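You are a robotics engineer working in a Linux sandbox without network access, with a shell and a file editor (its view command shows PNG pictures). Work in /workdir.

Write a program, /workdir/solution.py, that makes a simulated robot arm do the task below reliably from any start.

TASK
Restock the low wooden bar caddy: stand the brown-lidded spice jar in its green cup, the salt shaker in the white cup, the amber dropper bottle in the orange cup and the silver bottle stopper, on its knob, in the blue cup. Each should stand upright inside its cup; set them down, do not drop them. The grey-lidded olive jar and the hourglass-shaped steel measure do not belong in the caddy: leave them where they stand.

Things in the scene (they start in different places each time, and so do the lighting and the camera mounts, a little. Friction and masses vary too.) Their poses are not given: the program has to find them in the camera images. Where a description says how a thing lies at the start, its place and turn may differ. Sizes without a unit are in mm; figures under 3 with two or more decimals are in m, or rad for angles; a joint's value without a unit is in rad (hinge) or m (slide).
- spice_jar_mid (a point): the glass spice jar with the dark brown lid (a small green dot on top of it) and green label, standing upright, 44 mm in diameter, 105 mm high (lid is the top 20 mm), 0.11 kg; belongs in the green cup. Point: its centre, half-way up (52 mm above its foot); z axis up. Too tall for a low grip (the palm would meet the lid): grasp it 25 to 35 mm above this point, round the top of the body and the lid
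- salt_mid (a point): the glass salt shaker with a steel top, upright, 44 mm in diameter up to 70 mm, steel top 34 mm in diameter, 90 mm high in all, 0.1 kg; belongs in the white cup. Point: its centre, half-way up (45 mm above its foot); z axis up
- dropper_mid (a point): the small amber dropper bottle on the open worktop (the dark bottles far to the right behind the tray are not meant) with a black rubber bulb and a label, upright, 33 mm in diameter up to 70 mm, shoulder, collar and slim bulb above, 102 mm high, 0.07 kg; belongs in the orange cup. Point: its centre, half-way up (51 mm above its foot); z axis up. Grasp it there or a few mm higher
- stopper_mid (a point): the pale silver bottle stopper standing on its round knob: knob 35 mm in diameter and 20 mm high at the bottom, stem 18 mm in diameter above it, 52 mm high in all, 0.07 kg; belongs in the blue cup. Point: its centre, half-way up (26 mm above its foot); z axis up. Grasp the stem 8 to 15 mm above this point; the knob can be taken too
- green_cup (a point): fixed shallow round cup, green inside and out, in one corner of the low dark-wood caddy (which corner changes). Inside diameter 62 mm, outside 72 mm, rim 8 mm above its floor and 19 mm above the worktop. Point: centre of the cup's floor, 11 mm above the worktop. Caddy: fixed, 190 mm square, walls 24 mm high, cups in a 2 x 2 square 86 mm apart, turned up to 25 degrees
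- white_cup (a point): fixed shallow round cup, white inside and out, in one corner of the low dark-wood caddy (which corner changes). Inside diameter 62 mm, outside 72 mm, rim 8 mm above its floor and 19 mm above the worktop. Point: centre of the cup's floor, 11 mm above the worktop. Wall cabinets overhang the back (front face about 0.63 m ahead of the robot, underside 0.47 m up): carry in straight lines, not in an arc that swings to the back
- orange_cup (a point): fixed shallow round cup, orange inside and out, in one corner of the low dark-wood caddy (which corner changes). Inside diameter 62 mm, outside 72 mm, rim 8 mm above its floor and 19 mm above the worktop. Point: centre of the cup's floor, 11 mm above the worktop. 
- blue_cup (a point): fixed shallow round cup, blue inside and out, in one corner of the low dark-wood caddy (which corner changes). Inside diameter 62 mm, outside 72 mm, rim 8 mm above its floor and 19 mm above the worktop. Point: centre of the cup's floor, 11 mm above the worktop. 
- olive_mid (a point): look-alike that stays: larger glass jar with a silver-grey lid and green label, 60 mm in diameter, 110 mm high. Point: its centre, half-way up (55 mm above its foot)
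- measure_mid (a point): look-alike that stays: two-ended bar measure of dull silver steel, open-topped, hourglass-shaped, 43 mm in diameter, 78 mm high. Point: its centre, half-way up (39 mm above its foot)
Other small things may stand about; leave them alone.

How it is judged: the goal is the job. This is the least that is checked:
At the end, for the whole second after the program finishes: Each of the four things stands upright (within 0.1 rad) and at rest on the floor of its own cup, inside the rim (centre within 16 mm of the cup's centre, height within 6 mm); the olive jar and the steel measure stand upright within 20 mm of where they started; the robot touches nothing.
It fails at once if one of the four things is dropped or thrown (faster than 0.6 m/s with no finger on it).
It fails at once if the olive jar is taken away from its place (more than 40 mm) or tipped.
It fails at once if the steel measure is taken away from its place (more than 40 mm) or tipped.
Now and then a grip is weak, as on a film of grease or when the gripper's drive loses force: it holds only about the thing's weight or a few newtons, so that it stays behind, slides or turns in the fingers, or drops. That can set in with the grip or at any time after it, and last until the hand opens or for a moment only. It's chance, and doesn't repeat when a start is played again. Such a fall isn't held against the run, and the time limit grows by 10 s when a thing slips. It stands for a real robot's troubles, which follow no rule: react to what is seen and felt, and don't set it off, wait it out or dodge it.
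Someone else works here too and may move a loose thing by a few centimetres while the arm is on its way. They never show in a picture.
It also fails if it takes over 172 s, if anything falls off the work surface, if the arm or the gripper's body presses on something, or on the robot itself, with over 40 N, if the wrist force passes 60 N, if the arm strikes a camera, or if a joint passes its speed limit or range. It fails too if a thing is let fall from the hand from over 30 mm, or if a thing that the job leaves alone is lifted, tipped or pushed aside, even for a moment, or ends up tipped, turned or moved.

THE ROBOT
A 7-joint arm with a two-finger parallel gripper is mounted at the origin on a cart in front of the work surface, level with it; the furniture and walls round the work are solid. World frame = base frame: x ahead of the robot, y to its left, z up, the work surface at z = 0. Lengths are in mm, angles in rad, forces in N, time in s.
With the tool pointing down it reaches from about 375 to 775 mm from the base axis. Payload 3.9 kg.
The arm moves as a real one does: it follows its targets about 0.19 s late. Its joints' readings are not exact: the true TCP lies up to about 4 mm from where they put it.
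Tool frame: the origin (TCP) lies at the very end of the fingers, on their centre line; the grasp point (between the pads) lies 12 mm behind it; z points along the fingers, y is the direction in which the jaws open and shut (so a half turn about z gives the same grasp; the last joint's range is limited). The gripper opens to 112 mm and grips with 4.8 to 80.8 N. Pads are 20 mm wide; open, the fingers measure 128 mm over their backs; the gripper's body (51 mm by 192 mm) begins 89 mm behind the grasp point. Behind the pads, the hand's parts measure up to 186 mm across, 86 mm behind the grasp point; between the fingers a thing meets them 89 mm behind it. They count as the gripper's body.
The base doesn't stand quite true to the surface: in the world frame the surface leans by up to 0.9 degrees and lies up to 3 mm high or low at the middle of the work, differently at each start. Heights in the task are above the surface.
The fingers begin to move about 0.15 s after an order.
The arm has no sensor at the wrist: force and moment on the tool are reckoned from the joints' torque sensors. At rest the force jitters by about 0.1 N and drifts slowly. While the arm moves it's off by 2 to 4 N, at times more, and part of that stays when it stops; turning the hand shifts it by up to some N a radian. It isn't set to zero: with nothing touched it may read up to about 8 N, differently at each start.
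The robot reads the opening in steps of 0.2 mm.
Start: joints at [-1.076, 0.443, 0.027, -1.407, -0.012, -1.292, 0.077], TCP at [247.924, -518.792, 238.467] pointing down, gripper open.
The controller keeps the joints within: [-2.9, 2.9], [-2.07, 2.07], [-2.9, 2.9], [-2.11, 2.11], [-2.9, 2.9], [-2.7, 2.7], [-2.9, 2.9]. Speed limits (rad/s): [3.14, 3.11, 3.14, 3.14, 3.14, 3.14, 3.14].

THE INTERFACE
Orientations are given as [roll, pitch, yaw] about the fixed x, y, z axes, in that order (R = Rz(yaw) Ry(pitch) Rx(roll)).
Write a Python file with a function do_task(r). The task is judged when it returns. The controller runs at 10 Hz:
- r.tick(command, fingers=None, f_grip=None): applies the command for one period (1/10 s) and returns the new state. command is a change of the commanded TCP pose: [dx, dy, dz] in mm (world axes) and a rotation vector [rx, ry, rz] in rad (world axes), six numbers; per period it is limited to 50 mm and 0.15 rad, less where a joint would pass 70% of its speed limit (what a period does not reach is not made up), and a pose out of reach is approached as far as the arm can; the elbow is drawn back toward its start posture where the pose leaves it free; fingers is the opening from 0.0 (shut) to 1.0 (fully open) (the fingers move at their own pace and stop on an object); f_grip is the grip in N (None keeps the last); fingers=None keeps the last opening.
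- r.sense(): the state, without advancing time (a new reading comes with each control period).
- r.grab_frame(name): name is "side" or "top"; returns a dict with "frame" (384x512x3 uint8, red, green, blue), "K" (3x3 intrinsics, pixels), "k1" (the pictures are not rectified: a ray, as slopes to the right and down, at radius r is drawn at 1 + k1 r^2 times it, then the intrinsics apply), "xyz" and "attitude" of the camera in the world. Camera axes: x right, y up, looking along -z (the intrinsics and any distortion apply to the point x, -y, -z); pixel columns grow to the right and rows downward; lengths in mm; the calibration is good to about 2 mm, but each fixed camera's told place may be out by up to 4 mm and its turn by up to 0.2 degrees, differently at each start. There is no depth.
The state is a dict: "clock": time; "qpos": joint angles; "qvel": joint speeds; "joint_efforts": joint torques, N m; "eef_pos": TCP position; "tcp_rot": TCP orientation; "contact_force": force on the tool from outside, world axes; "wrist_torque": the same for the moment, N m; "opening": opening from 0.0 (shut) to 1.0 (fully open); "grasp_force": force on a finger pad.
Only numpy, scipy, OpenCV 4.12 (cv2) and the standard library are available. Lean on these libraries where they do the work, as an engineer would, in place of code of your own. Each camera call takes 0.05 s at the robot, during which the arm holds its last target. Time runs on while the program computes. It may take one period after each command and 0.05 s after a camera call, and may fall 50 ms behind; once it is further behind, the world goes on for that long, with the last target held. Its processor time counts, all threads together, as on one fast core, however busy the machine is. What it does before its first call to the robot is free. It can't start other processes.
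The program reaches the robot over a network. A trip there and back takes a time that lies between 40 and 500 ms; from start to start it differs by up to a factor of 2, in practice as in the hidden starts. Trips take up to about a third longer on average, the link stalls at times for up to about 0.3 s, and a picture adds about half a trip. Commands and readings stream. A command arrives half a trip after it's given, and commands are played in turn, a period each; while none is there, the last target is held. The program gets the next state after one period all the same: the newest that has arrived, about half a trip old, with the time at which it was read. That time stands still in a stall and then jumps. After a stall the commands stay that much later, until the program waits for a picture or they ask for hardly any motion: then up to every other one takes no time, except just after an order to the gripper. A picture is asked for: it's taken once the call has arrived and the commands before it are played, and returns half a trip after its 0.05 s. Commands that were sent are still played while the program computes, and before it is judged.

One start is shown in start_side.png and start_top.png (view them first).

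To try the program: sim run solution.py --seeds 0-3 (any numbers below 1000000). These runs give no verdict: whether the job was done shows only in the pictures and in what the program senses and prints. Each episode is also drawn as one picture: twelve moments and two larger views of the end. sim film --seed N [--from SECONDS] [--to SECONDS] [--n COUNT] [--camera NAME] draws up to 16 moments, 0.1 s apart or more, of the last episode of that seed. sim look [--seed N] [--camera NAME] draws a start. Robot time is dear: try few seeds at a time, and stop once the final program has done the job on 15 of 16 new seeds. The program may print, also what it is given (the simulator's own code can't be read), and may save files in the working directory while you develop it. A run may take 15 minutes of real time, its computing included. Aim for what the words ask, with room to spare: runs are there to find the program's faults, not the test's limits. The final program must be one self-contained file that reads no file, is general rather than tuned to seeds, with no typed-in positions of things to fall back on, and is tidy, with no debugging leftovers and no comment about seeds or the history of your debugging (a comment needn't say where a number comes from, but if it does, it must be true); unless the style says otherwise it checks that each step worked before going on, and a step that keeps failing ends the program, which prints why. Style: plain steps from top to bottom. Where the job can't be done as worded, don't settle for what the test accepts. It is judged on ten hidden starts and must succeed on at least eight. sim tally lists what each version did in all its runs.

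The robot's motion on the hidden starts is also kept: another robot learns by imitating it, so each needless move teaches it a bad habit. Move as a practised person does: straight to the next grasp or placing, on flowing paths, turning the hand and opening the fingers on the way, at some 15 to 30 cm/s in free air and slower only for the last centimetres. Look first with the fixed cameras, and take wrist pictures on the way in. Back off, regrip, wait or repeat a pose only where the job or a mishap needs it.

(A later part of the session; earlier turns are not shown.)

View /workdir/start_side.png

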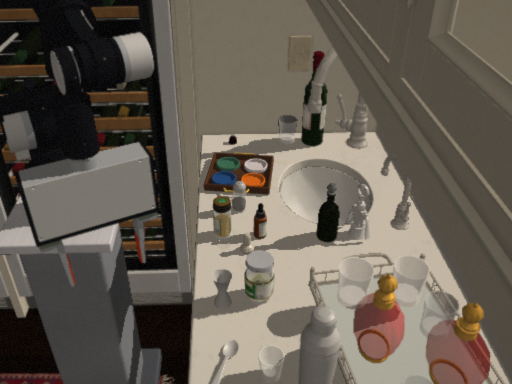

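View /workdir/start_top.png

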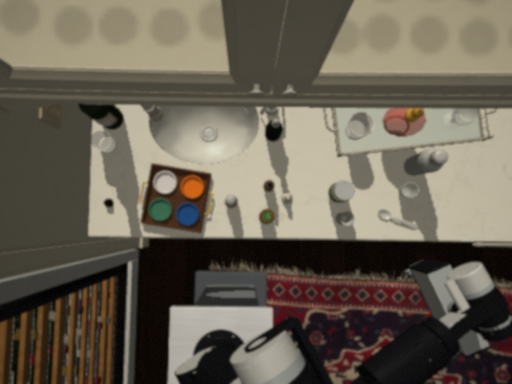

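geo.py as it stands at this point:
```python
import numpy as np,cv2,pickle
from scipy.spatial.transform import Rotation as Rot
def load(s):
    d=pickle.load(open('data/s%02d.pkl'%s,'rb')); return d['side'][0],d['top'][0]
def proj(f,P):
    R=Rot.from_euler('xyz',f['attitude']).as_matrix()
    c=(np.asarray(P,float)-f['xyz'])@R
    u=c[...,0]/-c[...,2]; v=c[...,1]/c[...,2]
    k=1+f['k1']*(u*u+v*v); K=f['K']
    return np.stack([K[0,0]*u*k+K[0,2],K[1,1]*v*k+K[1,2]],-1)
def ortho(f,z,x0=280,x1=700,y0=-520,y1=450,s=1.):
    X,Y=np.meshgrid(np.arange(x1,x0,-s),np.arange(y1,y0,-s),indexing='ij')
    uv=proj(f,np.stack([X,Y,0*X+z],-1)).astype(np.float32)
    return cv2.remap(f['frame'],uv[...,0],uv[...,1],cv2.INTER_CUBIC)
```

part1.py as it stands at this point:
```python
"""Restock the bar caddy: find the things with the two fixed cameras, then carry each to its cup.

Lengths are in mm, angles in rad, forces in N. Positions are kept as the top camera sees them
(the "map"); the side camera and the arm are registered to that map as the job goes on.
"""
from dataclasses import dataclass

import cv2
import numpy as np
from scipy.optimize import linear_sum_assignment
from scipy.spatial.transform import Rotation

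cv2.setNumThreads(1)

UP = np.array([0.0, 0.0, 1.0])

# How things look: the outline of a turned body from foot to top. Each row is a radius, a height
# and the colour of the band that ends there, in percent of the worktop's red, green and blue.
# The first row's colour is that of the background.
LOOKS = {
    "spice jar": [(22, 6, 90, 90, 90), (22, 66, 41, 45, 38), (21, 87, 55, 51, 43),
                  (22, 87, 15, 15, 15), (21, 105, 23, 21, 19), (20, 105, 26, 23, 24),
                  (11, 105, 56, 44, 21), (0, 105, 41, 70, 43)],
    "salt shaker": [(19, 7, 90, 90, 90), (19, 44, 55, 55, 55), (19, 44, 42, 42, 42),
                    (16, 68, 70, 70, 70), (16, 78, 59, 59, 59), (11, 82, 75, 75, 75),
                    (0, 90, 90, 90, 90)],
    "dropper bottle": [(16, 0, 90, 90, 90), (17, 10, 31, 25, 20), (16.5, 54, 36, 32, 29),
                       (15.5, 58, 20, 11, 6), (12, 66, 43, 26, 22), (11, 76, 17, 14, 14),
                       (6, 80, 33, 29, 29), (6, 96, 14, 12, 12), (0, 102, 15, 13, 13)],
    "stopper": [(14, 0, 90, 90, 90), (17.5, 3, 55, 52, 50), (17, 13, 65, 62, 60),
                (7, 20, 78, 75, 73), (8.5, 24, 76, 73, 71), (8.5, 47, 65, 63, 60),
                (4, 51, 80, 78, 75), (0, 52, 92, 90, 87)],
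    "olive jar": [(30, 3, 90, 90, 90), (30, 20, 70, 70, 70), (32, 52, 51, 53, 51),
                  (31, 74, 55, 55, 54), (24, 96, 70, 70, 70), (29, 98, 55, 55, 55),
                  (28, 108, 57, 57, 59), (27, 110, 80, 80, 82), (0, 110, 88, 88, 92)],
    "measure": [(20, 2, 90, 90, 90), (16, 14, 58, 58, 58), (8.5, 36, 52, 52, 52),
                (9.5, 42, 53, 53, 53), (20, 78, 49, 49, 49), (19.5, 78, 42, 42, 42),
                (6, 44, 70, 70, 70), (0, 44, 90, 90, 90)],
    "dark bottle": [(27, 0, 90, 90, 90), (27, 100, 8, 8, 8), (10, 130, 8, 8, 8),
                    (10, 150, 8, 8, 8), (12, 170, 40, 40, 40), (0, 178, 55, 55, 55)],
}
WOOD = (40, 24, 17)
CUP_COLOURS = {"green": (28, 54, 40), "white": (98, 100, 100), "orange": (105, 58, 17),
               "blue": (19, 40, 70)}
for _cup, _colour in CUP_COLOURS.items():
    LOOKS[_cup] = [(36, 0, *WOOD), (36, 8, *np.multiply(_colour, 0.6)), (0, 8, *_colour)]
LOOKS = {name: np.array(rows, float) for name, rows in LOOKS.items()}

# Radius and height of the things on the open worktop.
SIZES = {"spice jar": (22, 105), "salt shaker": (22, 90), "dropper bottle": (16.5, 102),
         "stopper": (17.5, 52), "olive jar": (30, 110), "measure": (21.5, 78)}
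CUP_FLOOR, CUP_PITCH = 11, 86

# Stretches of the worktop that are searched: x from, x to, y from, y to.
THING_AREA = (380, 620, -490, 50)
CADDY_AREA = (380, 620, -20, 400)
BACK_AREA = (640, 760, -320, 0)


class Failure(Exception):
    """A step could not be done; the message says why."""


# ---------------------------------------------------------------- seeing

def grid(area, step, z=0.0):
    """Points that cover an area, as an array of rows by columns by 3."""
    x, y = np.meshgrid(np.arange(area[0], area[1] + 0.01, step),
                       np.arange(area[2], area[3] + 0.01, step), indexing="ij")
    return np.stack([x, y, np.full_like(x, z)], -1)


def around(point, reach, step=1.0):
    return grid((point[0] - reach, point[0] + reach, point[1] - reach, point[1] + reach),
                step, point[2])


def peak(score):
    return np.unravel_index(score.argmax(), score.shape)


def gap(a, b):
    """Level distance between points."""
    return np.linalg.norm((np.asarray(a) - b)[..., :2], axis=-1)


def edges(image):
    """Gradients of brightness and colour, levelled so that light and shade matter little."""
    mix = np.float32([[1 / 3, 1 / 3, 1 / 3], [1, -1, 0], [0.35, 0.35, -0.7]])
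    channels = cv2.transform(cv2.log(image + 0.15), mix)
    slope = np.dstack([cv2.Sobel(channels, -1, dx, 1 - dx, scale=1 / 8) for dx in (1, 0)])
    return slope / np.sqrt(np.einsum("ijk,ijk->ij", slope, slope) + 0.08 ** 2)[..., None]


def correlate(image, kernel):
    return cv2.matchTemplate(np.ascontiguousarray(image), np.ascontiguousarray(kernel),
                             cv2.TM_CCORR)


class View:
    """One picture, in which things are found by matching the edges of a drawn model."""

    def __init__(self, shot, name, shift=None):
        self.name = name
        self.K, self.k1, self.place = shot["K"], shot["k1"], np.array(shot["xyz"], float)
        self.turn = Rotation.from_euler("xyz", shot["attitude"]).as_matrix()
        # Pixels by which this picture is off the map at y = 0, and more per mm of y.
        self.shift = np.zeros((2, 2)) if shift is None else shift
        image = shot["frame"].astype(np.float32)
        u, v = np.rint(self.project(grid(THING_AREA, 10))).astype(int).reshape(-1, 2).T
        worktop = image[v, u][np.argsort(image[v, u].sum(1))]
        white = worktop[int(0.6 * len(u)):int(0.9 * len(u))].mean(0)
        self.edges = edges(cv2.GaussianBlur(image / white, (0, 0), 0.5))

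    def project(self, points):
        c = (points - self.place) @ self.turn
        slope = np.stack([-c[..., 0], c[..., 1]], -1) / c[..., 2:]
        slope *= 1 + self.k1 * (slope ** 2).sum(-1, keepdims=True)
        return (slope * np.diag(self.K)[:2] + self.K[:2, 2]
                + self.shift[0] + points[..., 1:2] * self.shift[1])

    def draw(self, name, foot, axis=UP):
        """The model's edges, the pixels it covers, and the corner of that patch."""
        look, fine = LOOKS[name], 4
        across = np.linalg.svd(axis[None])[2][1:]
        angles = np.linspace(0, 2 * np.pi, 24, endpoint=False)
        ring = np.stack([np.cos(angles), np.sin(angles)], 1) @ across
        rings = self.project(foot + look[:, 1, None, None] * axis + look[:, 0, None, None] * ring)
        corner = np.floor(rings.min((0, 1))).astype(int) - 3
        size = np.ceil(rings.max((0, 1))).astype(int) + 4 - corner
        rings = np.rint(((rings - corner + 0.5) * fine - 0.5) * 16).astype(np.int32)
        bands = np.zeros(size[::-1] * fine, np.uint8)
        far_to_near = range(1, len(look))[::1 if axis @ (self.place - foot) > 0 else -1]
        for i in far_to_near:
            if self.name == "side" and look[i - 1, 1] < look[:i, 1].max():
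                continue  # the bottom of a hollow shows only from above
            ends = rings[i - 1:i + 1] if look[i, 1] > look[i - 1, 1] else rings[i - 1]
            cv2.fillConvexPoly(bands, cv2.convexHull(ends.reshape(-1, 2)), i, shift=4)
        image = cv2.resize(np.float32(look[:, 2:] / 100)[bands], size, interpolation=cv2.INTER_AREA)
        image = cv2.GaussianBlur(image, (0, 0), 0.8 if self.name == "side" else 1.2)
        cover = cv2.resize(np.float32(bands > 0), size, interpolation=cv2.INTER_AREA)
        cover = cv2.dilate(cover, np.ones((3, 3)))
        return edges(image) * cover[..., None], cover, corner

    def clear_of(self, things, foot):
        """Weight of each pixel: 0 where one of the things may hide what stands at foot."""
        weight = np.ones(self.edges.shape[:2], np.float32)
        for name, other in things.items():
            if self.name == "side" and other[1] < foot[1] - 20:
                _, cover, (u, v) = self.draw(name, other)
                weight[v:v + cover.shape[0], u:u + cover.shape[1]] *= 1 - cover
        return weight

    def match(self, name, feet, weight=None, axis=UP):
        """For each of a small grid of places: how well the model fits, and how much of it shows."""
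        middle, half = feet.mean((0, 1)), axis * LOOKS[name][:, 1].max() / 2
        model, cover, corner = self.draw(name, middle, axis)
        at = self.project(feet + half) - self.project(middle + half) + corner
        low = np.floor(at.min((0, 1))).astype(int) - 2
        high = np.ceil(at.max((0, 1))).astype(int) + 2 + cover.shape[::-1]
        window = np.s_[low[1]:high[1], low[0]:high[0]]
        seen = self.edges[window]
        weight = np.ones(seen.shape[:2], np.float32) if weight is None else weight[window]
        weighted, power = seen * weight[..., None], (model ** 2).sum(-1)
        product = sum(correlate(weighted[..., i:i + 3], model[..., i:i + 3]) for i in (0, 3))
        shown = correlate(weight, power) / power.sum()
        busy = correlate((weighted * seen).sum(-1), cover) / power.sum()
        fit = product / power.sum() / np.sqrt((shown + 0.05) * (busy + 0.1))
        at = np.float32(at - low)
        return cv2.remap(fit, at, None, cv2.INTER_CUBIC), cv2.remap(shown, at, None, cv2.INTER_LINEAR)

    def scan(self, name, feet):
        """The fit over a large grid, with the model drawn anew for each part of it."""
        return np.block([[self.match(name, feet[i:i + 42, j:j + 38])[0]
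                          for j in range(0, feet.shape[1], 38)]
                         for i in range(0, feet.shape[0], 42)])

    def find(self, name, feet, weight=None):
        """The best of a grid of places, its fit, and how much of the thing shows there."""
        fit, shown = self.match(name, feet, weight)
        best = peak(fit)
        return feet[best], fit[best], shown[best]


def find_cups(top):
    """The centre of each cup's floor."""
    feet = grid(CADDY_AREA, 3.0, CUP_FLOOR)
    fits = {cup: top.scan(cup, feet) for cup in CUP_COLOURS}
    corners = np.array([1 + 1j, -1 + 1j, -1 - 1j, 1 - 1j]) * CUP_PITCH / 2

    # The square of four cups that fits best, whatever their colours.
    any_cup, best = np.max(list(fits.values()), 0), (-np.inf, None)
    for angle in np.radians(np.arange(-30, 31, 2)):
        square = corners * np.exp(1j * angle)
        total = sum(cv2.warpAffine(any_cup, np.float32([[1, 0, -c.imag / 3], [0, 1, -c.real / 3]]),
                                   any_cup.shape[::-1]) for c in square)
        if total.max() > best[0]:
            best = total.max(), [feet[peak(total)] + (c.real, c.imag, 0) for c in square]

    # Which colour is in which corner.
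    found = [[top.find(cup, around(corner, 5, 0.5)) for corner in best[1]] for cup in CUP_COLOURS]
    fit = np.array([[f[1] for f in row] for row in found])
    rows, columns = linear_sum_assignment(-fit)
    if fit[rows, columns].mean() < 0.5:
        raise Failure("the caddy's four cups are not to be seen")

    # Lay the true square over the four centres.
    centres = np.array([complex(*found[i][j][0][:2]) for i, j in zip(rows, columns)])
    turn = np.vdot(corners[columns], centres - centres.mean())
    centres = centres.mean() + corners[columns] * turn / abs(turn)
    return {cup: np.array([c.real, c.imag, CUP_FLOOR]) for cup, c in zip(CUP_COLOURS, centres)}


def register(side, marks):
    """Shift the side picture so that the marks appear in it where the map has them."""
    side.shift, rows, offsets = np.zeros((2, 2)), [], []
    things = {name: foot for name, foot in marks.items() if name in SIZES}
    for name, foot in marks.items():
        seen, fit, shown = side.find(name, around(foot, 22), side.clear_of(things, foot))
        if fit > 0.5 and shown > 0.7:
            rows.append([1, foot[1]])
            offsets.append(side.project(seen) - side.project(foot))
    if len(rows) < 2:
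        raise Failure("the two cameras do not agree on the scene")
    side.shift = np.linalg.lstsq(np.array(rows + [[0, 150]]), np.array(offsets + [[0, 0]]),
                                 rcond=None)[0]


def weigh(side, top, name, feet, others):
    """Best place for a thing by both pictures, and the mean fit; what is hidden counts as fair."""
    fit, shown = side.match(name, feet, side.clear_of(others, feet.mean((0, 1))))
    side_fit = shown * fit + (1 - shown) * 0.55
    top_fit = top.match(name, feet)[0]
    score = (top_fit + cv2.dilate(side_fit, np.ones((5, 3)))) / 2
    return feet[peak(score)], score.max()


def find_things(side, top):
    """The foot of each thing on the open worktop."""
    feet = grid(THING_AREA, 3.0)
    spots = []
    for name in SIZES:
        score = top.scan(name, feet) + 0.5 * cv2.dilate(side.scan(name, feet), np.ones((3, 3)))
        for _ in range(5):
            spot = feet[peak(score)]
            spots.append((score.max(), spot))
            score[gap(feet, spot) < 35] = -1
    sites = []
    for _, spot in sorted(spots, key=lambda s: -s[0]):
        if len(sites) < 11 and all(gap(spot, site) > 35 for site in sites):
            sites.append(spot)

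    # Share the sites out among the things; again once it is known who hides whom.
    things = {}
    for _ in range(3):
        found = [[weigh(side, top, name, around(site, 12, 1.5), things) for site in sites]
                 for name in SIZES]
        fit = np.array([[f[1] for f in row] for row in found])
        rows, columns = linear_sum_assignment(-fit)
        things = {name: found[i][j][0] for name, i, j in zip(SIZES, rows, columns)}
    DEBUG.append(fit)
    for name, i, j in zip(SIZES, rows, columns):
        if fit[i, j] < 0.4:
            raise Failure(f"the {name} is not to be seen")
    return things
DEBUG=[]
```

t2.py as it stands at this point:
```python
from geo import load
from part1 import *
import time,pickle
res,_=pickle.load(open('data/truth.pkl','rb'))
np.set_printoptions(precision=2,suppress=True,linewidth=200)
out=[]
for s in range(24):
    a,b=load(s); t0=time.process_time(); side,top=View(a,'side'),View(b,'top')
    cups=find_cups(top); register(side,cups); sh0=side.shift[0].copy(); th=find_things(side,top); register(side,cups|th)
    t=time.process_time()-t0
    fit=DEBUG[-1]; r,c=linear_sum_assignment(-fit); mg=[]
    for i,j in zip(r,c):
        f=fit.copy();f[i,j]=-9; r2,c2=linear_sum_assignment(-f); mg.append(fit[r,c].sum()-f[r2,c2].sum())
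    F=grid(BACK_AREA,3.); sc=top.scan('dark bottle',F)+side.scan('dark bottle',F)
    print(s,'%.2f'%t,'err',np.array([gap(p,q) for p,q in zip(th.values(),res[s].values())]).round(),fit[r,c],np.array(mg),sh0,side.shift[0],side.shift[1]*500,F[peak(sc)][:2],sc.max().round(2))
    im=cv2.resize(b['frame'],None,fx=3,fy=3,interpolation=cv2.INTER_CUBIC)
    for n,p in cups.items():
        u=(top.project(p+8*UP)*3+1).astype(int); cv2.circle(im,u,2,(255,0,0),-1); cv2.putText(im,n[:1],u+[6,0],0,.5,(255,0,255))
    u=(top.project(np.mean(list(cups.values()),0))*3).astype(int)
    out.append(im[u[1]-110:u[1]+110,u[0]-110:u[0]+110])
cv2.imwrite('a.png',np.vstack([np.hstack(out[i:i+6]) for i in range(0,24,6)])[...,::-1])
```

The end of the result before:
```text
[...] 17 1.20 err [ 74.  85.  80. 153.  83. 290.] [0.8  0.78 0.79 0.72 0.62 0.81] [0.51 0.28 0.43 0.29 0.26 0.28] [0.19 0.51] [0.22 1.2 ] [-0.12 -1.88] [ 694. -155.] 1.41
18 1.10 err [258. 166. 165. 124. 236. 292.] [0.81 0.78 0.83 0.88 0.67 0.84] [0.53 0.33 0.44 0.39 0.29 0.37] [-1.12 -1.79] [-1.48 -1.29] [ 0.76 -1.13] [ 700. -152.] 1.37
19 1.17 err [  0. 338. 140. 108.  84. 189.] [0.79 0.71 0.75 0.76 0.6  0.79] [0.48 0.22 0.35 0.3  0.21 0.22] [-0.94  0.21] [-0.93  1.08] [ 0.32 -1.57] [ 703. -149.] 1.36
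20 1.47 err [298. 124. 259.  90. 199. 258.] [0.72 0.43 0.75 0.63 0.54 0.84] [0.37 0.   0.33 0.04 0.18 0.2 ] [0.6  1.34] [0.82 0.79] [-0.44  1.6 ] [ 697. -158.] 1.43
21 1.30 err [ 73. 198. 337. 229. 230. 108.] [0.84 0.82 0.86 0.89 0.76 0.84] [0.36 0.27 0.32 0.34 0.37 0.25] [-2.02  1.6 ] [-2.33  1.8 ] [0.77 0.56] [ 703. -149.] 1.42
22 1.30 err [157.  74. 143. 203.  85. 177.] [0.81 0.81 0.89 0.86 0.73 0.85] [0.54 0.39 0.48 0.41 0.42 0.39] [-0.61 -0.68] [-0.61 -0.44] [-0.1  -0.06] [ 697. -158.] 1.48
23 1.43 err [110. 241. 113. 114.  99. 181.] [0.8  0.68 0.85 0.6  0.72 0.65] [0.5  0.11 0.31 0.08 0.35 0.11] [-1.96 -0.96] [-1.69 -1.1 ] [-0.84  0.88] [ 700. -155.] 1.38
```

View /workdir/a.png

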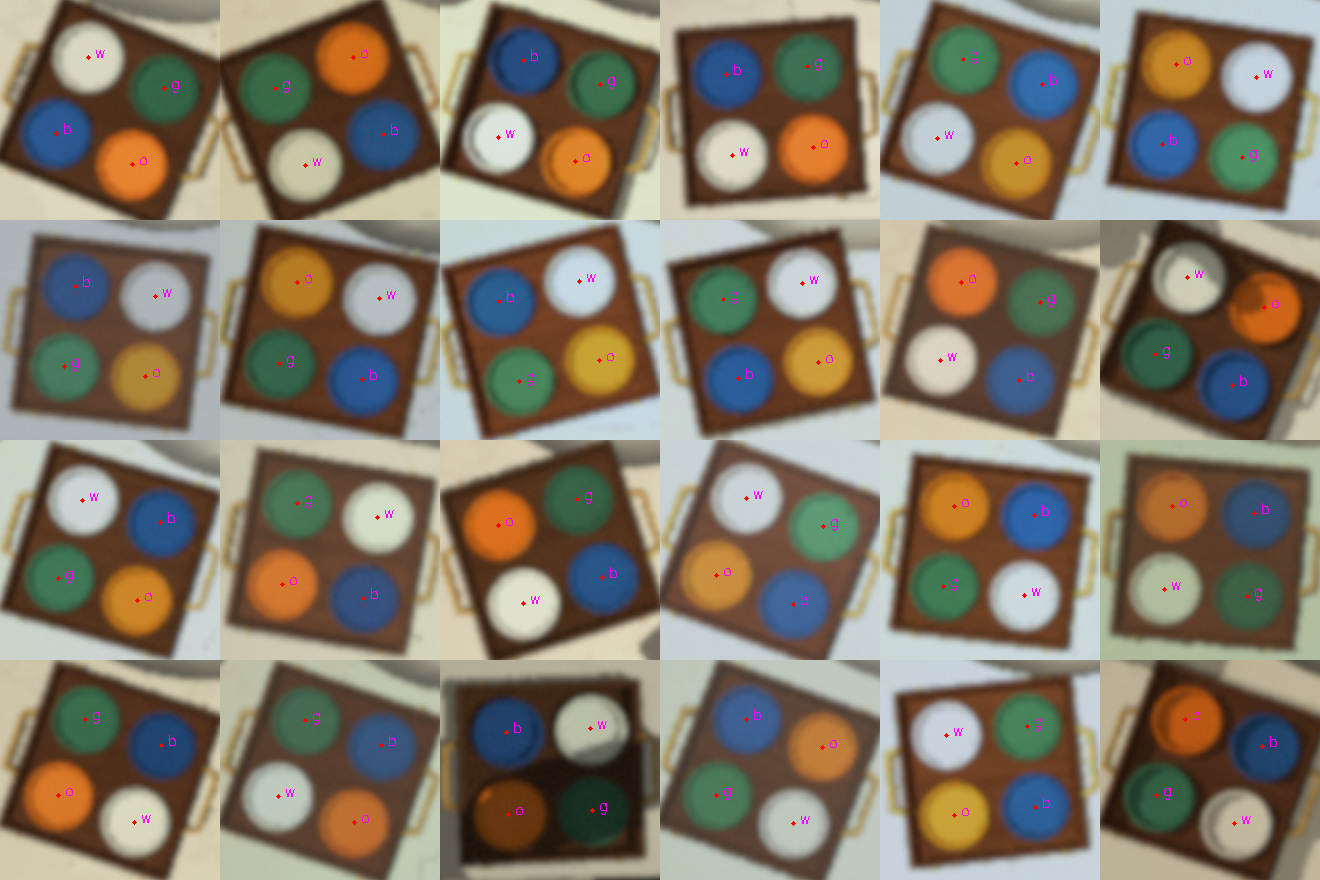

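```bash
cd /workdir; python - <<'E'
s=open('part1.py').read()
s=s.replace('''    return slope / np.sqrt(np.einsum("ijk,ijk->ij", slope, slope) + 0.08 ** 2)[..., None]
''','''    slope /= np.sqrt(np.einsum("ijk,ijk->ij", slope, slope) + EPS ** 2)[..., None]
    # The doubled angle matches an edge whichever side of it is the brighter.
    across, down = slope[..., 0], slope[..., 3]
    return np.dstack([slope, WD*(across ** 2 - down ** 2), WD*2 * across * down])
''').replace('''weighted[..., i:i + 3], model[..., i:i + 3]) for i in (0, 3)''','''weighted[..., i:i + 4], model[..., i:i + 4]) for i in (0, 4)''')
s+='''import os
WD=float(os.environ.get('WD',1));EPS=float(os.environ.get('EPS',.08))
'''
open('part1.py','w').write(s)
E
cat > t2.py <<'E'
from geo import load
from part1 import *
import time,pickle
from multiprocessing import Pool
res,_=pickle.load(open('data/truth.pkl','rb'))
np.set_printoptions(precision=2,suppress=True,linewidth=200)
def one(s):
    a,b=load(s); t0=time.process_time(); side,top=View(a,'side'),View(b,'top')
    try: cups=find_cups(top); register(side,cups); th=find_things(side,top); register(side,cups|th)
    except Failure as e: print(s,e); return 0
    t=time.process_time()-t0
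    fit=DEBUG[-1]; r,c=linear_sum_assignment(-fit); mg=[]
    for i,j in zip(r,c):
        f=fit.copy();f[i,j]=-9; r2,c2=linear_sum_assignment(-f); mg.append(fit[r,c].sum()-f[r2,c2].sum())
    err=np.array([gap(p,res[s][n.split()[0]]) for n,p in th.items()]).round()
    if min(mg)<.17 or err.max()>4: print(s,'%.2f'%t,'err',err,fit[r,c],np.array(mg))
    return min(mg)
print(np.mean(Pool(4).map(one,range(24))))
E
for p in "0 .08" "1 .08" "1 .04" "1.6 .04" "0.7 .04" "1 .025"; do set -- $p; echo == $p; WD=$1 EPS=$2 OMP_NUM_THREADS=1 python t2.py; done
```

```text
== 0 .08
17 1.52 err [2. 2. 5. 5. 3. 1.] [0.8  0.78 0.79 0.72 0.62 0.81] [0.51 0.28 0.43 0.29 0.26 0.28]
2 1.86 err [0. 3. 3. 3. 1. 1.] [0.81 0.67 0.81 0.73 0.69 0.7 ] [0.38 0.09 0.2  0.08 0.33 0.16]
19 1.49 err [0. 7. 2. 7. 2. 2.] [0.79 0.71 0.75 0.76 0.6  0.79] [0.48 0.22 0.35 0.3  0.21 0.22]
20 1.91 err [  2.  75.   2. 133.   4.   1.] [0.72 0.43 0.75 0.63 0.54 0.84] [0.37 0.   0.33 0.04 0.18 0.2 ]
5 1.58 err [4. 3. 5. 2. 3. 2.] [0.66 0.77 0.8  0.8  0.7  0.73] [0.34 0.25 0.41 0.31 0.3  0.25]
23 2.01 err [1. 0. 1. 1. 1. 2.] [0.8  0.68 0.85 0.6  0.72 0.65] [0.5  0.11 0.31 0.08 0.35 0.11]
0.2501963
== 1 .08
2 1.85 err [0. 3. 3. 3. 1. 1.] [0.81 0.63 0.79 0.68 0.69 0.68] [0.39 0.11 0.25 0.07 0.39 0.18]
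19 1.70 err [0. 7. 2. 4. 2. 2.] [0.8  0.71 0.74 0.73 0.62 0.77] [0.55 0.28 0.43 0.35 0.27 0.28]
23 1.74 err [1. 2. 1. 1. 1. 2.] [0.81 0.63 0.85 0.56 0.73 0.63] [0.57 0.14 0.38 0.11 0.39 0.14]
11 2.01 err [1. 1. 1. 1. 1. 1.] [0.81 0.75 0.85 0.69 0.68 0.74] [0.52 0.36 0.45 0.15 0.39 0.37]
20 1.96 err [  2.   2.   2. 113.   2.   1.] [0.73 0.5  0.74 0.52 0.53 0.81] [0.4  0.01 0.38 0.01 0.17 0.26]
0.28356588
== 1 .04
19 1.40 err [0. 7. 2. 4. 2. 2.] [0.79 0.68 0.73 0.72 0.59 0.74] [0.63 0.25 0.41 0.36 0.42 0.25]
2 2.03 err [0. 3. 3. 3. 1. 1.] [0.8  0.6  0.78 0.66 0.65 0.64] [0.38 0.13 0.25 0.07 0.36 0.16]
23 1.85 err [1. 2. 1. 1. 1. 2.] [0.8  0.62 0.83 0.55 0.68 0.62] [0.57 0.15 0.36 0.12 0.4  0.15]
5 1.41 err [4. 3. 5. 2. 2. 2.] [0.67 0.74 0.76 0.78 0.67 0.71] [0.41 0.28 0.48 0.4  0.35 0.28]
20 1.79 err [  2.   2.   2. 113.   2.   1.] [0.72 0.49 0.72 0.5  0.53 0.81] [0.39 0.03 0.39 0.03 0.24 0.25]
0.2984688
== 1.6 .04
2 1.63 err [0. 1. 1. 2. 1. 1.] [0.81 0.57 0.77 0.65 0.67 0.65] [0.38 0.19 0.25 0.02 0.43 0.16]
19 1.31 err [0. 7. 2. 2. 2. 2.] [0.79 0.67 0.72 0.7  0.59 0.72] [0.59 0.28 0.34 0.34 0.43 0.28]
11 1.86 err [1. 1. 0. 1. 1. 3.] [0.8  0.71 0.84 0.65 0.64 0.71] [0.5  0.37 0.44 0.13 0.39 0.37]
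23 1.70 err [1. 2. 1. 1. 1. 3.] [0.8  0.59 0.83 0.53 0.69 0.62] [0.61 0.19 0.37 0.11 0.47 0.15]
20 1.99 err [  2.   2.   2. 113.   2.   1.] [0.73 0.5  0.72 0.46 0.53 0.81] [0.39 0.04 0.37 0.04 0.28 0.29]
0.31404066
== 0.7 .04
17 1.47 err [2. 2. 5. 4. 1. 1.] [0.78 0.73 0.75 0.7  0.58 0.78] [0.51 0.28 0.45 0.34 0.27 0.28]
19 1.33 err [0. 7. 2. 4. 2. 2.] [0.78 0.68 0.74 0.73 0.58 0.75] [0.64 0.23 0.45 0.33 0.39 0.23]
2 1.76 err [0. 3. 3. 3. 1. 1.] [0.8  0.62 0.79 0.67 0.65 0.65] [0.37 0.13 0.23 0.07 0.33 0.16]
23 1.54 err [1. 0. 1. 1. 1. 2.] [0.78 0.65 0.83 0.57 0.68 0.63] [0.52 0.13 0.34 0.12 0.47 0.13]
5 1.34 err [4. 3. 5. 2. 2. 2.] [0.66 0.75 0.78 0.79 0.68 0.72] [0.38 0.28 0.45 0.35 0.32 0.28]
20 1.76 err [  2.   2.   2. 114.   4.   1.] [0.71 0.49 0.73 0.52 0.53 0.82] [0.37 0.02 0.34 0.02 0.21 0.19]
0.27407137
== 1 .025
5 1.39 err [4. 2. 5. 2. 2. 1.] [0.66 0.73 0.76 0.78 0.66 0.71] [0.41 0.29 0.48 0.42 0.35 0.29]
19 1.66 err [0. 7. 2. 4. 2. 2.] [0.77 0.65 0.73 0.7  0.56 0.71] [0.61 0.22 0.38 0.37 0.39 0.22]
2 1.88 err [0. 3. 3. 3. 1. 1.] [0.79 0.58 0.77 0.64 0.63 0.62] [0.37 0.14 0.24 0.07 0.35 0.15]
20 2.08 err [  2.   2.   2. 113.   4.   1.] [0.71 0.49 0.72 0.48 0.53 0.8 ] [0.38 0.04 0.38 0.03 0.28 0.23]
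23 2.00 err [1. 2. 1. 1. 1. 2.] [0.79 0.62 0.83 0.54 0.64 0.6 ] [0.56 0.16 0.36 0.12 0.45 0.16]
0.2912698
```

```bash
cd /workdir; sed -i "s/get('EPS',.08)/get('EPS',.04)/" part1.py; cat > t3.py <<'E'
from geo import load
from part1 import *
import pickle
res,_=pickle.load(open('data/truth.pkl','rb'))
np.set_printoptions(precision=2,suppress=True,linewidth=200)
rows=[]
for s in (20,23,2,11):
    a,b=load(s); side,top=View(a,'side'),View(b,'top')
    cups=find_cups(top); register(side,cups); th=find_things(side,top); print(s,th); print(DEBUG[-1])
    for n in ('stopper','salt shaker'):
        p=res[s][n.split()[0]]; print(n,p,side.find(n,around(p,12),side.clear_of(th,p)),top.find(n,around(p,10)))
        ims=[]
        for v,f in ((side,a),(top,b)):
            u=v.project(p+30*UP).astype(int); ims.append(cv2.resize(f['frame'][u[1]-25:u[1]+25,u[0]-20:u[0]+20],None,fx=8,fy=8,interpolation=cv2.INTER_NEAREST))
        rows.append(np.hstack(ims))
cv2.imwrite('a.png',np.vstack([np.hstack(rows[i:i+2]) for i in (0,2,4,6)])[...,::-1])
E
python t3.py
```

View /workdir/a.png

```text
20 {'spice jar': array([ 441.5, -389.5,    0. ]), 'salt shaker': array([ 560., -319.,    0.]), 'dropper bottle': array([ 527. , -146.5,    0. ]), 'stopper': array([ 591.5, -245.5,    0. ]), 'olive jar': array([ 525.5, -397. ,    0. ]), 'measure': array([435.5, -91. ,   0. ])}
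[[0.44 0.72 0.2  0.23 0.33 0.16 0.26 0.24 0.19 0.1  0.25]
 [0.63 0.37 0.27 0.33 0.37 0.29 0.49 0.36 0.23 0.17 0.26]
 [0.41 0.37 0.72 0.13 0.32 0.29 0.33 0.37 0.21 0.06 0.22]
 [0.61 0.45 0.43 0.32 0.43 0.44 0.59 0.5  0.26 0.14 0.37]
 [0.19 0.19 0.07 0.53 0.24 0.16 0.41 0.17 0.18 0.23 0.15]
 [0.81 0.43 0.24 0.26 0.34 0.19 0.36 0.28 0.32 0.12 0.32]]
stopper [ 488.01 -200.38    0.  ] (array([ 492.01, -199.38,    0.  ]), np.float32(0.22675993), np.float32(0.9999999)) (array([ 488.01, -200.38,    0.  ]), np.float32(0.6502875), np.float32(0.9999999))
salt shaker [ 559.36 -317.59    0.  ] (array([ 560.36, -311.59,    0.  ]), np.float32(0.21447074), np.float32(0.60467863)) (array([ 560.36, -319.59,    0.  ]), np.float32(0.66582584), np.float32(1.0000002))
23 {'spice jar': array([ 546.5, -418. ,    0. ]), 'salt shaker': array([ 543.5, -178. ,    0. ]), 'dropper bottle': array([ 467. , -341.5,    0. ]), 'stopper': array([453.5, -89.5,   0. ]), 'olive jar': array([ 446., -202.,    0.]), 'measure': array([ 534.5, -251.5,    0. ])}
[[ 0.21  0.8   0.33  0.36  0.36  0.29  0.18  0.23  0.23  0.21  0.01]
 [ 0.32  0.34  0.34  0.53  0.62  0.34  0.33  0.31  0.26  0.35  0.05]
 [ 0.83  0.3   0.16  0.46  0.34  0.5   0.39  0.29  0.43  0.33 -0.05]
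 [ 0.53  0.31  0.29  0.57  0.46  0.55  0.44  0.42  0.37  0.39 -0.03]
 [ 0.08  0.21  0.68  0.19  0.31  0.2   0.18  0.17  0.18  0.29  0.2 ]
 [ 0.33  0.38  0.22  0.62  0.55  0.43  0.33  0.28  0.38  0.32  0.01]]
stopper [452.58 -89.87   0.  ] (array([454.58, -77.87,   0.  ]), np.float32(0.5068234), np.float32(0.13877498)) (array([452.58, -90.87,   0.  ]), np.float32(0.5652377), np.float32(0.9999999))
salt shaker [ 542. -178.    0.] (array([ 543., -176.,    0.]), np.float32(0.6997672), np.float32(0.51824707)) (array([ 543., -179.,    0.]), np.float32(0.6316496), np.float32(1.0))
2 {'spice jar': array([ 545. , -200.5,    0. ]), 'salt shaker': array([ 486.5, -437.5,    0. ]), 'dropper bottle': array([444.5,   0.5,   0. ]), 'stopper': array([ 483.5, -313. ,    0. ]), 'olive jar': array([ 533., -367.,    0.]), 'measure': array([462.5, -98.5,   0. ])}
[[0.8  0.29 0.43 0.27 0.26 0.32 0.3  0.23 0.38 0.24 0.21]
 [0.39 0.35 0.34 0.26 0.38 0.41 0.6  0.37 0.35 0.36 0.47]
 [0.37 0.78 0.53 0.45 0.13 0.4  0.25 0.25 0.49 0.5  0.37]
 [0.41 0.53 0.59 0.66 0.25 0.55 0.41 0.48 0.55 0.46 0.47]
 [0.3  0.13 0.1  0.2  0.65 0.12 0.26 0.29 0.23 0.1  0.16]
 [0.46 0.38 0.49 0.45 0.24 0.64 0.48 0.26 0.43 0.39 0.35]]
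stopper [ 484. -310.    0.] (array([ 485., -316.,    0.]), np.float32(0.739354), np.float32(0.95961964)) (array([ 484., -309.,    0.]), np.float32(0.65688014), np.float32(1.0))
salt shaker [ 487. -435.    0.] (array([ 490., -440.,    0.]), np.float32(0.62789476), np.float32(1.0)) (array([ 488., -437.,    0.]), np.float32(0.5849061), np.float32(1.0))
11 {'spice jar': array([ 420.5, -155.5,    0. ]), 'salt shaker': array([509., -46.,   0.]), 'dropper bottle': array([ 531.5, -277. ,    0. ]), 'stopper': array([ 498.5, -416.5,    0. ]), 'olive jar': array([ 423.5, -239.5,    0. ]), 'measure': array([ 555.5, -121. ,    0. ])}
[[0.26 0.41 0.8  0.29 0.37 0.25 0.3  0.24 0.24 0.2  0.14]
 [0.38 0.74 0.55 0.28 0.46 0.35 0.29 0.33 0.27 0.35 0.19]
 [0.85 0.35 0.43 0.11 0.5  0.31 0.4  0.42 0.34 0.2  0.15]
 [0.6  0.47 0.5  0.29 0.52 0.69 0.52 0.45 0.4  0.34 0.22]
 [0.11 0.24 0.27 0.65 0.15 0.21 0.2  0.16 0.17 0.26 0.26]
 [0.38 0.53 0.6  0.24 0.71 0.34 0.34 0.36 0.36 0.27 0.18]]
stopper [ 499. -417.    0.] (array([ 502., -415.,    0.]), np.float32(0.6833332), np.float32(1.0)) (array([ 499., -417.,    0.]), np.float32(0.7039533), np.float32(1.0))
salt shaker [508. -46.   0.] (array([507., -47.,   0.]), np.float32(0.6626003), np.float32(1.0)) (array([508., -46.,   0.]), np.float32(0.8037084), np.float32(1.0))
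```

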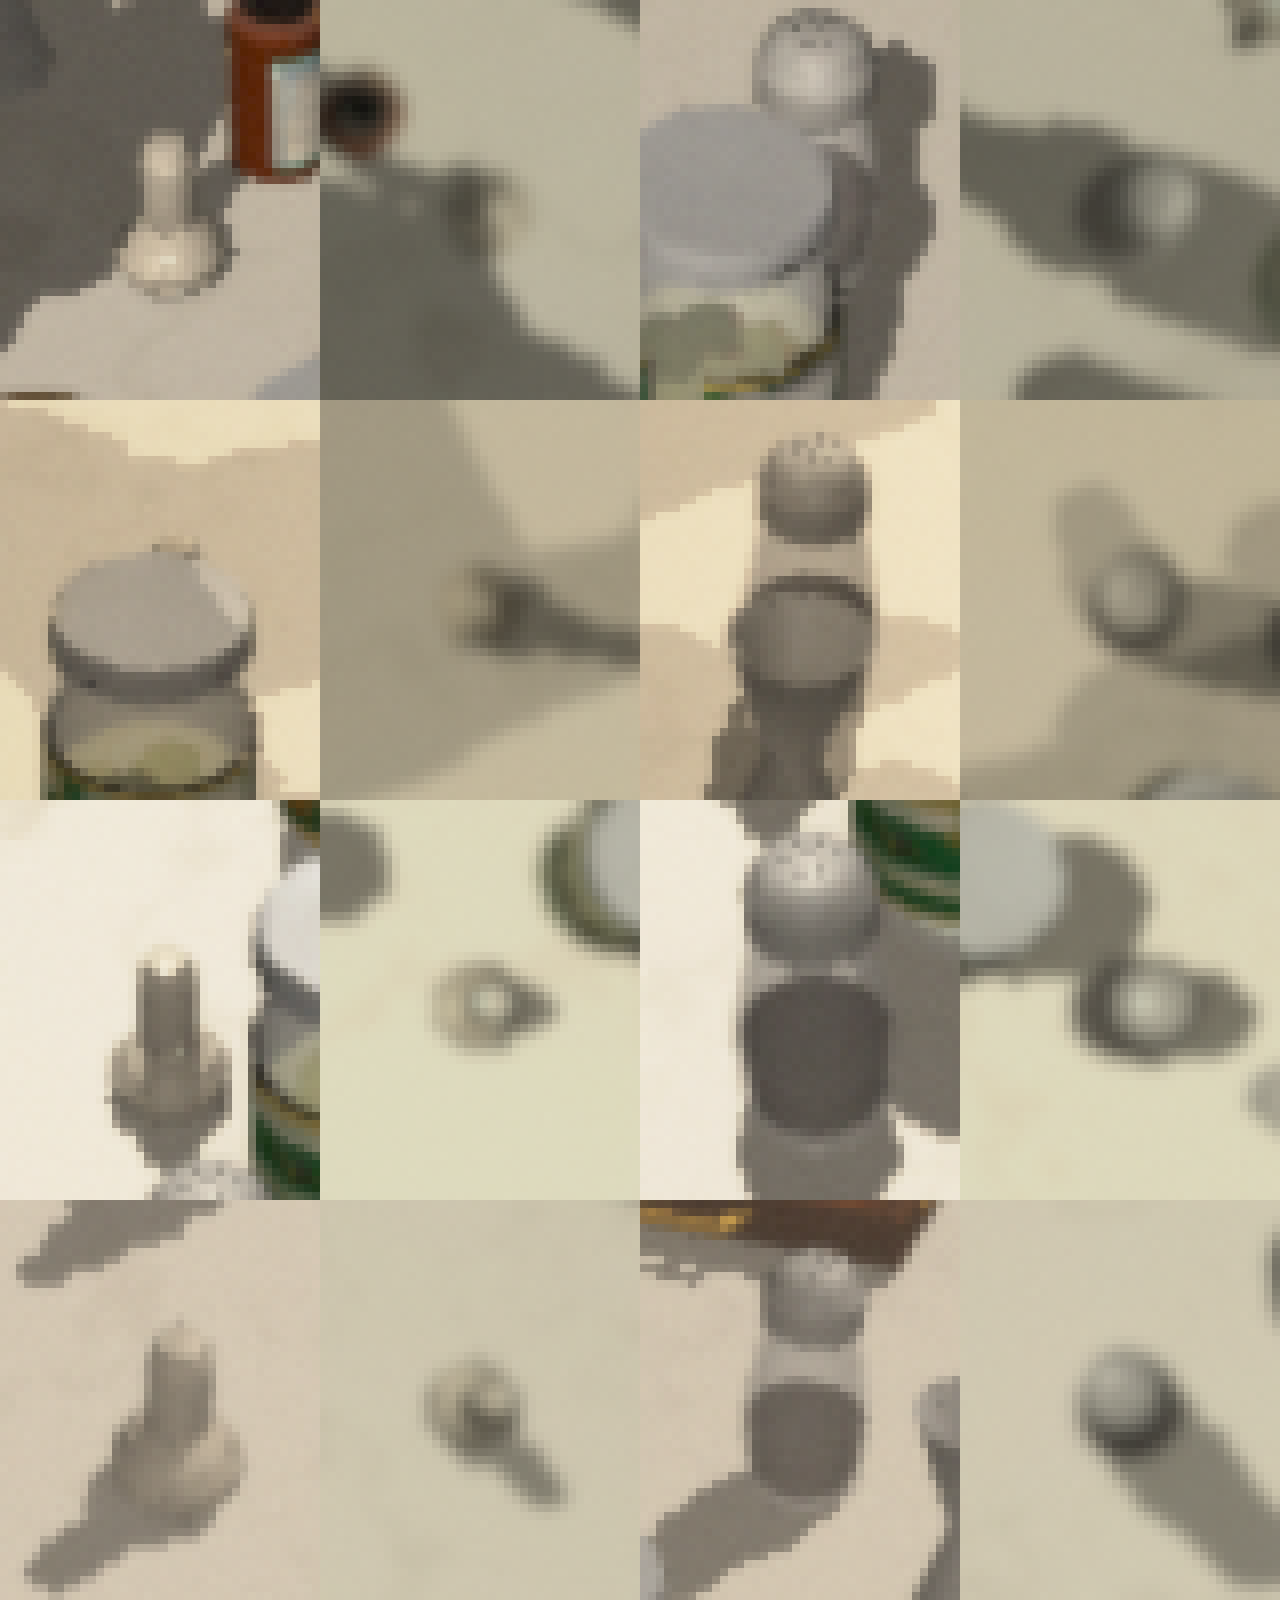

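```bash
cd /workdir; python - <<'E'
s=open('part1.py').read()
s=s.replace('def draw(self, name, foot, axis=UP):','def draw(self, name, foot, axis=UP, shade=1.0):')
s=s.replace('''        image = cv2.resize(np.float32(look[:, 2:] / 100)[bands], size''','''        colours = np.float32(look[:, 2:] / 100)
        colours[0] *= shade
        image = cv2.resize(colours[bands], size''')
a=s.index('    def match(');b=s.index('    def scan(')
s=s[:a]+'''    def match(self, name, feet, weight=None, axis=UP):
        """For each of a small grid of places: how well the model fits, and how much of it shows."""
        middle, half = feet.mean((0, 1)), axis * LOOKS[name][:, 1].max() / 2
        fits = []
        for shade in (1.0, 0.45) if name in PALE and self.name == "side" else (1.0,):
            model, cover, corner = self.draw(name, middle, axis, shade)
            at = self.project(feet + half) - self.project(middle + half) + corner
            low = np.floor(at.min((0, 1))).astype(int) - 2
            high = np.ceil(at.max((0, 1))).astype(int) + 2 + cover.shape[::-1]
            window, at = np.s_[low[1]:high[1], low[0]:high[0]], np.float32(at - low)
            seen, power = self.edges[window], (model ** 2).sum(-1)
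            open_to = np.ones(seen.shape[:2], np.float32) if weight is None else weight[window]
            weighted = seen * open_to[..., None]
            product = sum(correlate(weighted[..., i:i + 4], model[..., i:i + 4]) for i in (0, 4))
            shown = correlate(open_to, power) / power.sum()
            busy = correlate(np.einsum("ijk,ijk->ij", weighted, seen), cover) / power.sum()
            fit = product / power.sum() / np.sqrt((shown + 0.05) * (busy + 0.1))
            fits.append(cv2.remap(fit, at, None, cv2.INTER_CUBIC))
        return np.max(fits, 0), cv2.remap(shown, at, None, cv2.INTER_LINEAR)

'''+s[b:]
s=s.replace('WOOD = (','PALE = ("salt shaker", "stopper")  # these may also show bright against a shadow\nWOOD = (')
open('part1.py','w').write(s)
E
OMP_NUM_THREADS=1 python t2.py
cat > logger.py <<'E'

import pickle as _pk, time as _tm
_inner = do_task
class _Rec:
    def __init__(s, r): s.r, s.log = r, []
    def sense(s): return s.r.sense()
    def tick(s, c, fingers=None, f_grip=None):
        st = s.r.tick(c, fingers=fingers, f_grip=f_grip); s.log.append(('t', np.array(c), fingers, f_grip, st)); return st
    def grab_frame(s, n):
        f = s.r.grab_frame(n); s.log.append(('f', n, f, s.r.sense())); return f
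def do_task(r):
    global R
    R = _Rec(r)
    try: _inner(R)
    finally:
        f = 'data/r%d.pkl' % _tm.time_ns(); _pk.dump(R.log, open(f, 'wb')); print('LOG', f)
E
cat > run.sh <<'E'
#!/bin/bash
# usage: run.sh program seeds
cat $1 logger.py > dev.py; sim run dev.py --seeds $2 > log.txt; python - <<'P'
import re,os
t=open('log.txt').read(); print(t)
for b in re.split(r'(?m)^(?=seed \d+:)',t):
    m=re.search(r'seed (\d+):.*LOG (\S+)',b,re.S)
    if m: os.rename(m[2],'data/run%s.pkl'%m[1])
P
E
chmod +x run.sh
cat > p2.py <<'E'

def do_task(r):
    side,top=View(r.grab_frame('side'),'side'),View(r.grab_frame('top'),'top')
    cups=find_cups(top); register(side,cups); th=find_things(side,top); register(side,cups|th)
    s=r.sense(); pos=s['eef_pos'].copy(); yaw=[s['tcp_rot'][2]]
    bias=np.array([side.shift[0,0]*2.6/2,0,0]); print(th,cups,side.shift)
    def go(p,v=250,y=None,f=None):
        d=p-pos; n=int(np.linalg.norm(d)/v*15)+2; dy=0 if y is None else y-yaw[0]
        u=np.linspace(0,1,n+1); u=np.diff(3*u*u-2*u**3)
        for k in u: r.tick([*(d*k),0,0,dy*k],fingers=f)
        pos[:]=p; yaw[0]+=dy
    def wait(n,**k):
        for i in range(n): s=r.tick([0]*6,**k)
        return s
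    p=th['spice jar']+bias; c=cups['green']+bias
    go(p+130*UP,y=-np.pi/2,f=70/112); r.grab_frame('side'); r.grab_frame('top')
    go(p+70*UP,150); wait(10,fingers=0,f_grip=20); r.grab_frame('side')
    go(p+200*UP); go(c*[1,1,0]+200*UP); r.grab_frame('side'); r.grab_frame('top'); go(c+95*UP); wait(2); r.grab_frame('side')
    go(c+82*UP,80); F=[]
    for i in range(20):
        s=r.tick([0,0,-1.5,0,0,0]); pos[2]-=1.5; F.append(s['contact_force'][2])
        if i>4 and F[-1]>np.median(F[2:])+5: break
    wait(4); wait(6,fingers=70/112); go(c+140*UP); wait(2); r.grab_frame('side'); r.grab_frame('top')
E
cat part1.py p2.py > try.py; ./run.sh try.py 8
```

```text
5 2.00 err [4. 3. 5. 2. 2. 2.] [0.67 0.74 0.76 0.78 0.67 0.71] [0.41 0.29 0.48 0.41 0.35 0.29]
2 2.75 err [0. 3. 3. 3. 1. 1.] [0.8  0.6  0.78 0.66 0.65 0.64] [0.38 0.13 0.25 0.07 0.36 0.16]
20 2.78 err [2. 1. 2. 0. 2. 1.] [0.72 0.55 0.72 0.56 0.53 0.81] [0.39 0.15 0.35 0.07 0.28 0.38]
23 2.72 err [1. 2. 1. 1. 1. 2.] [0.8  0.63 0.83 0.54 0.68 0.62] [0.57 0.17 0.35 0.11 0.4  0.15]
19 2.33 err [0. 7. 2. 4. 2. 2.] [0.79 0.68 0.73 0.72 0.59 0.74] [0.63 0.26 0.41 0.36 0.42 0.26]
0.30415133
seed 8: ran (18.82 s, 1.75 s of it while the program computed)
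  peaks (forces smoothed over 0.04 s; joint_speed as a share of its limit): {'wrist_N': 37.42, 'joint_speed': 0.23}; upsets: ['spice_jar was moved 16 mm at 5.0 s']
  printed:
    {'spice jar': array([438.5, -83.5,   0. ]), 'salt shaker': array([ 534.5, -287.5,    0. ]), 'dropper bottle': array([ 455., -301.,    0.]), 'stopper': array([ 474.5, -413.5,    0. ]), 'olive jar': array([ 527. , -134.5,    0. ]), 'measure': array([ 416. , -209.5,    0. ])} {'green': array([442.387916  , 269.03386792,  11.        ]), 'white': array([545.612084  , 204.71613208,  11.        ]), 'orange': array([461.84113208, 185.262916  ,  11.        ]), 'blue': array([526.15886792, 288.487084  ,  11.        ])} [[ 7.43876428e-01  1.35162188e+00]
     [-2.58989794e-04  1.94830076e-06]]
    LOG data/r1799218768016582455.pkl
seed 8 drawn, picture: /workdir/pics/film_25_8.png
1 run
```

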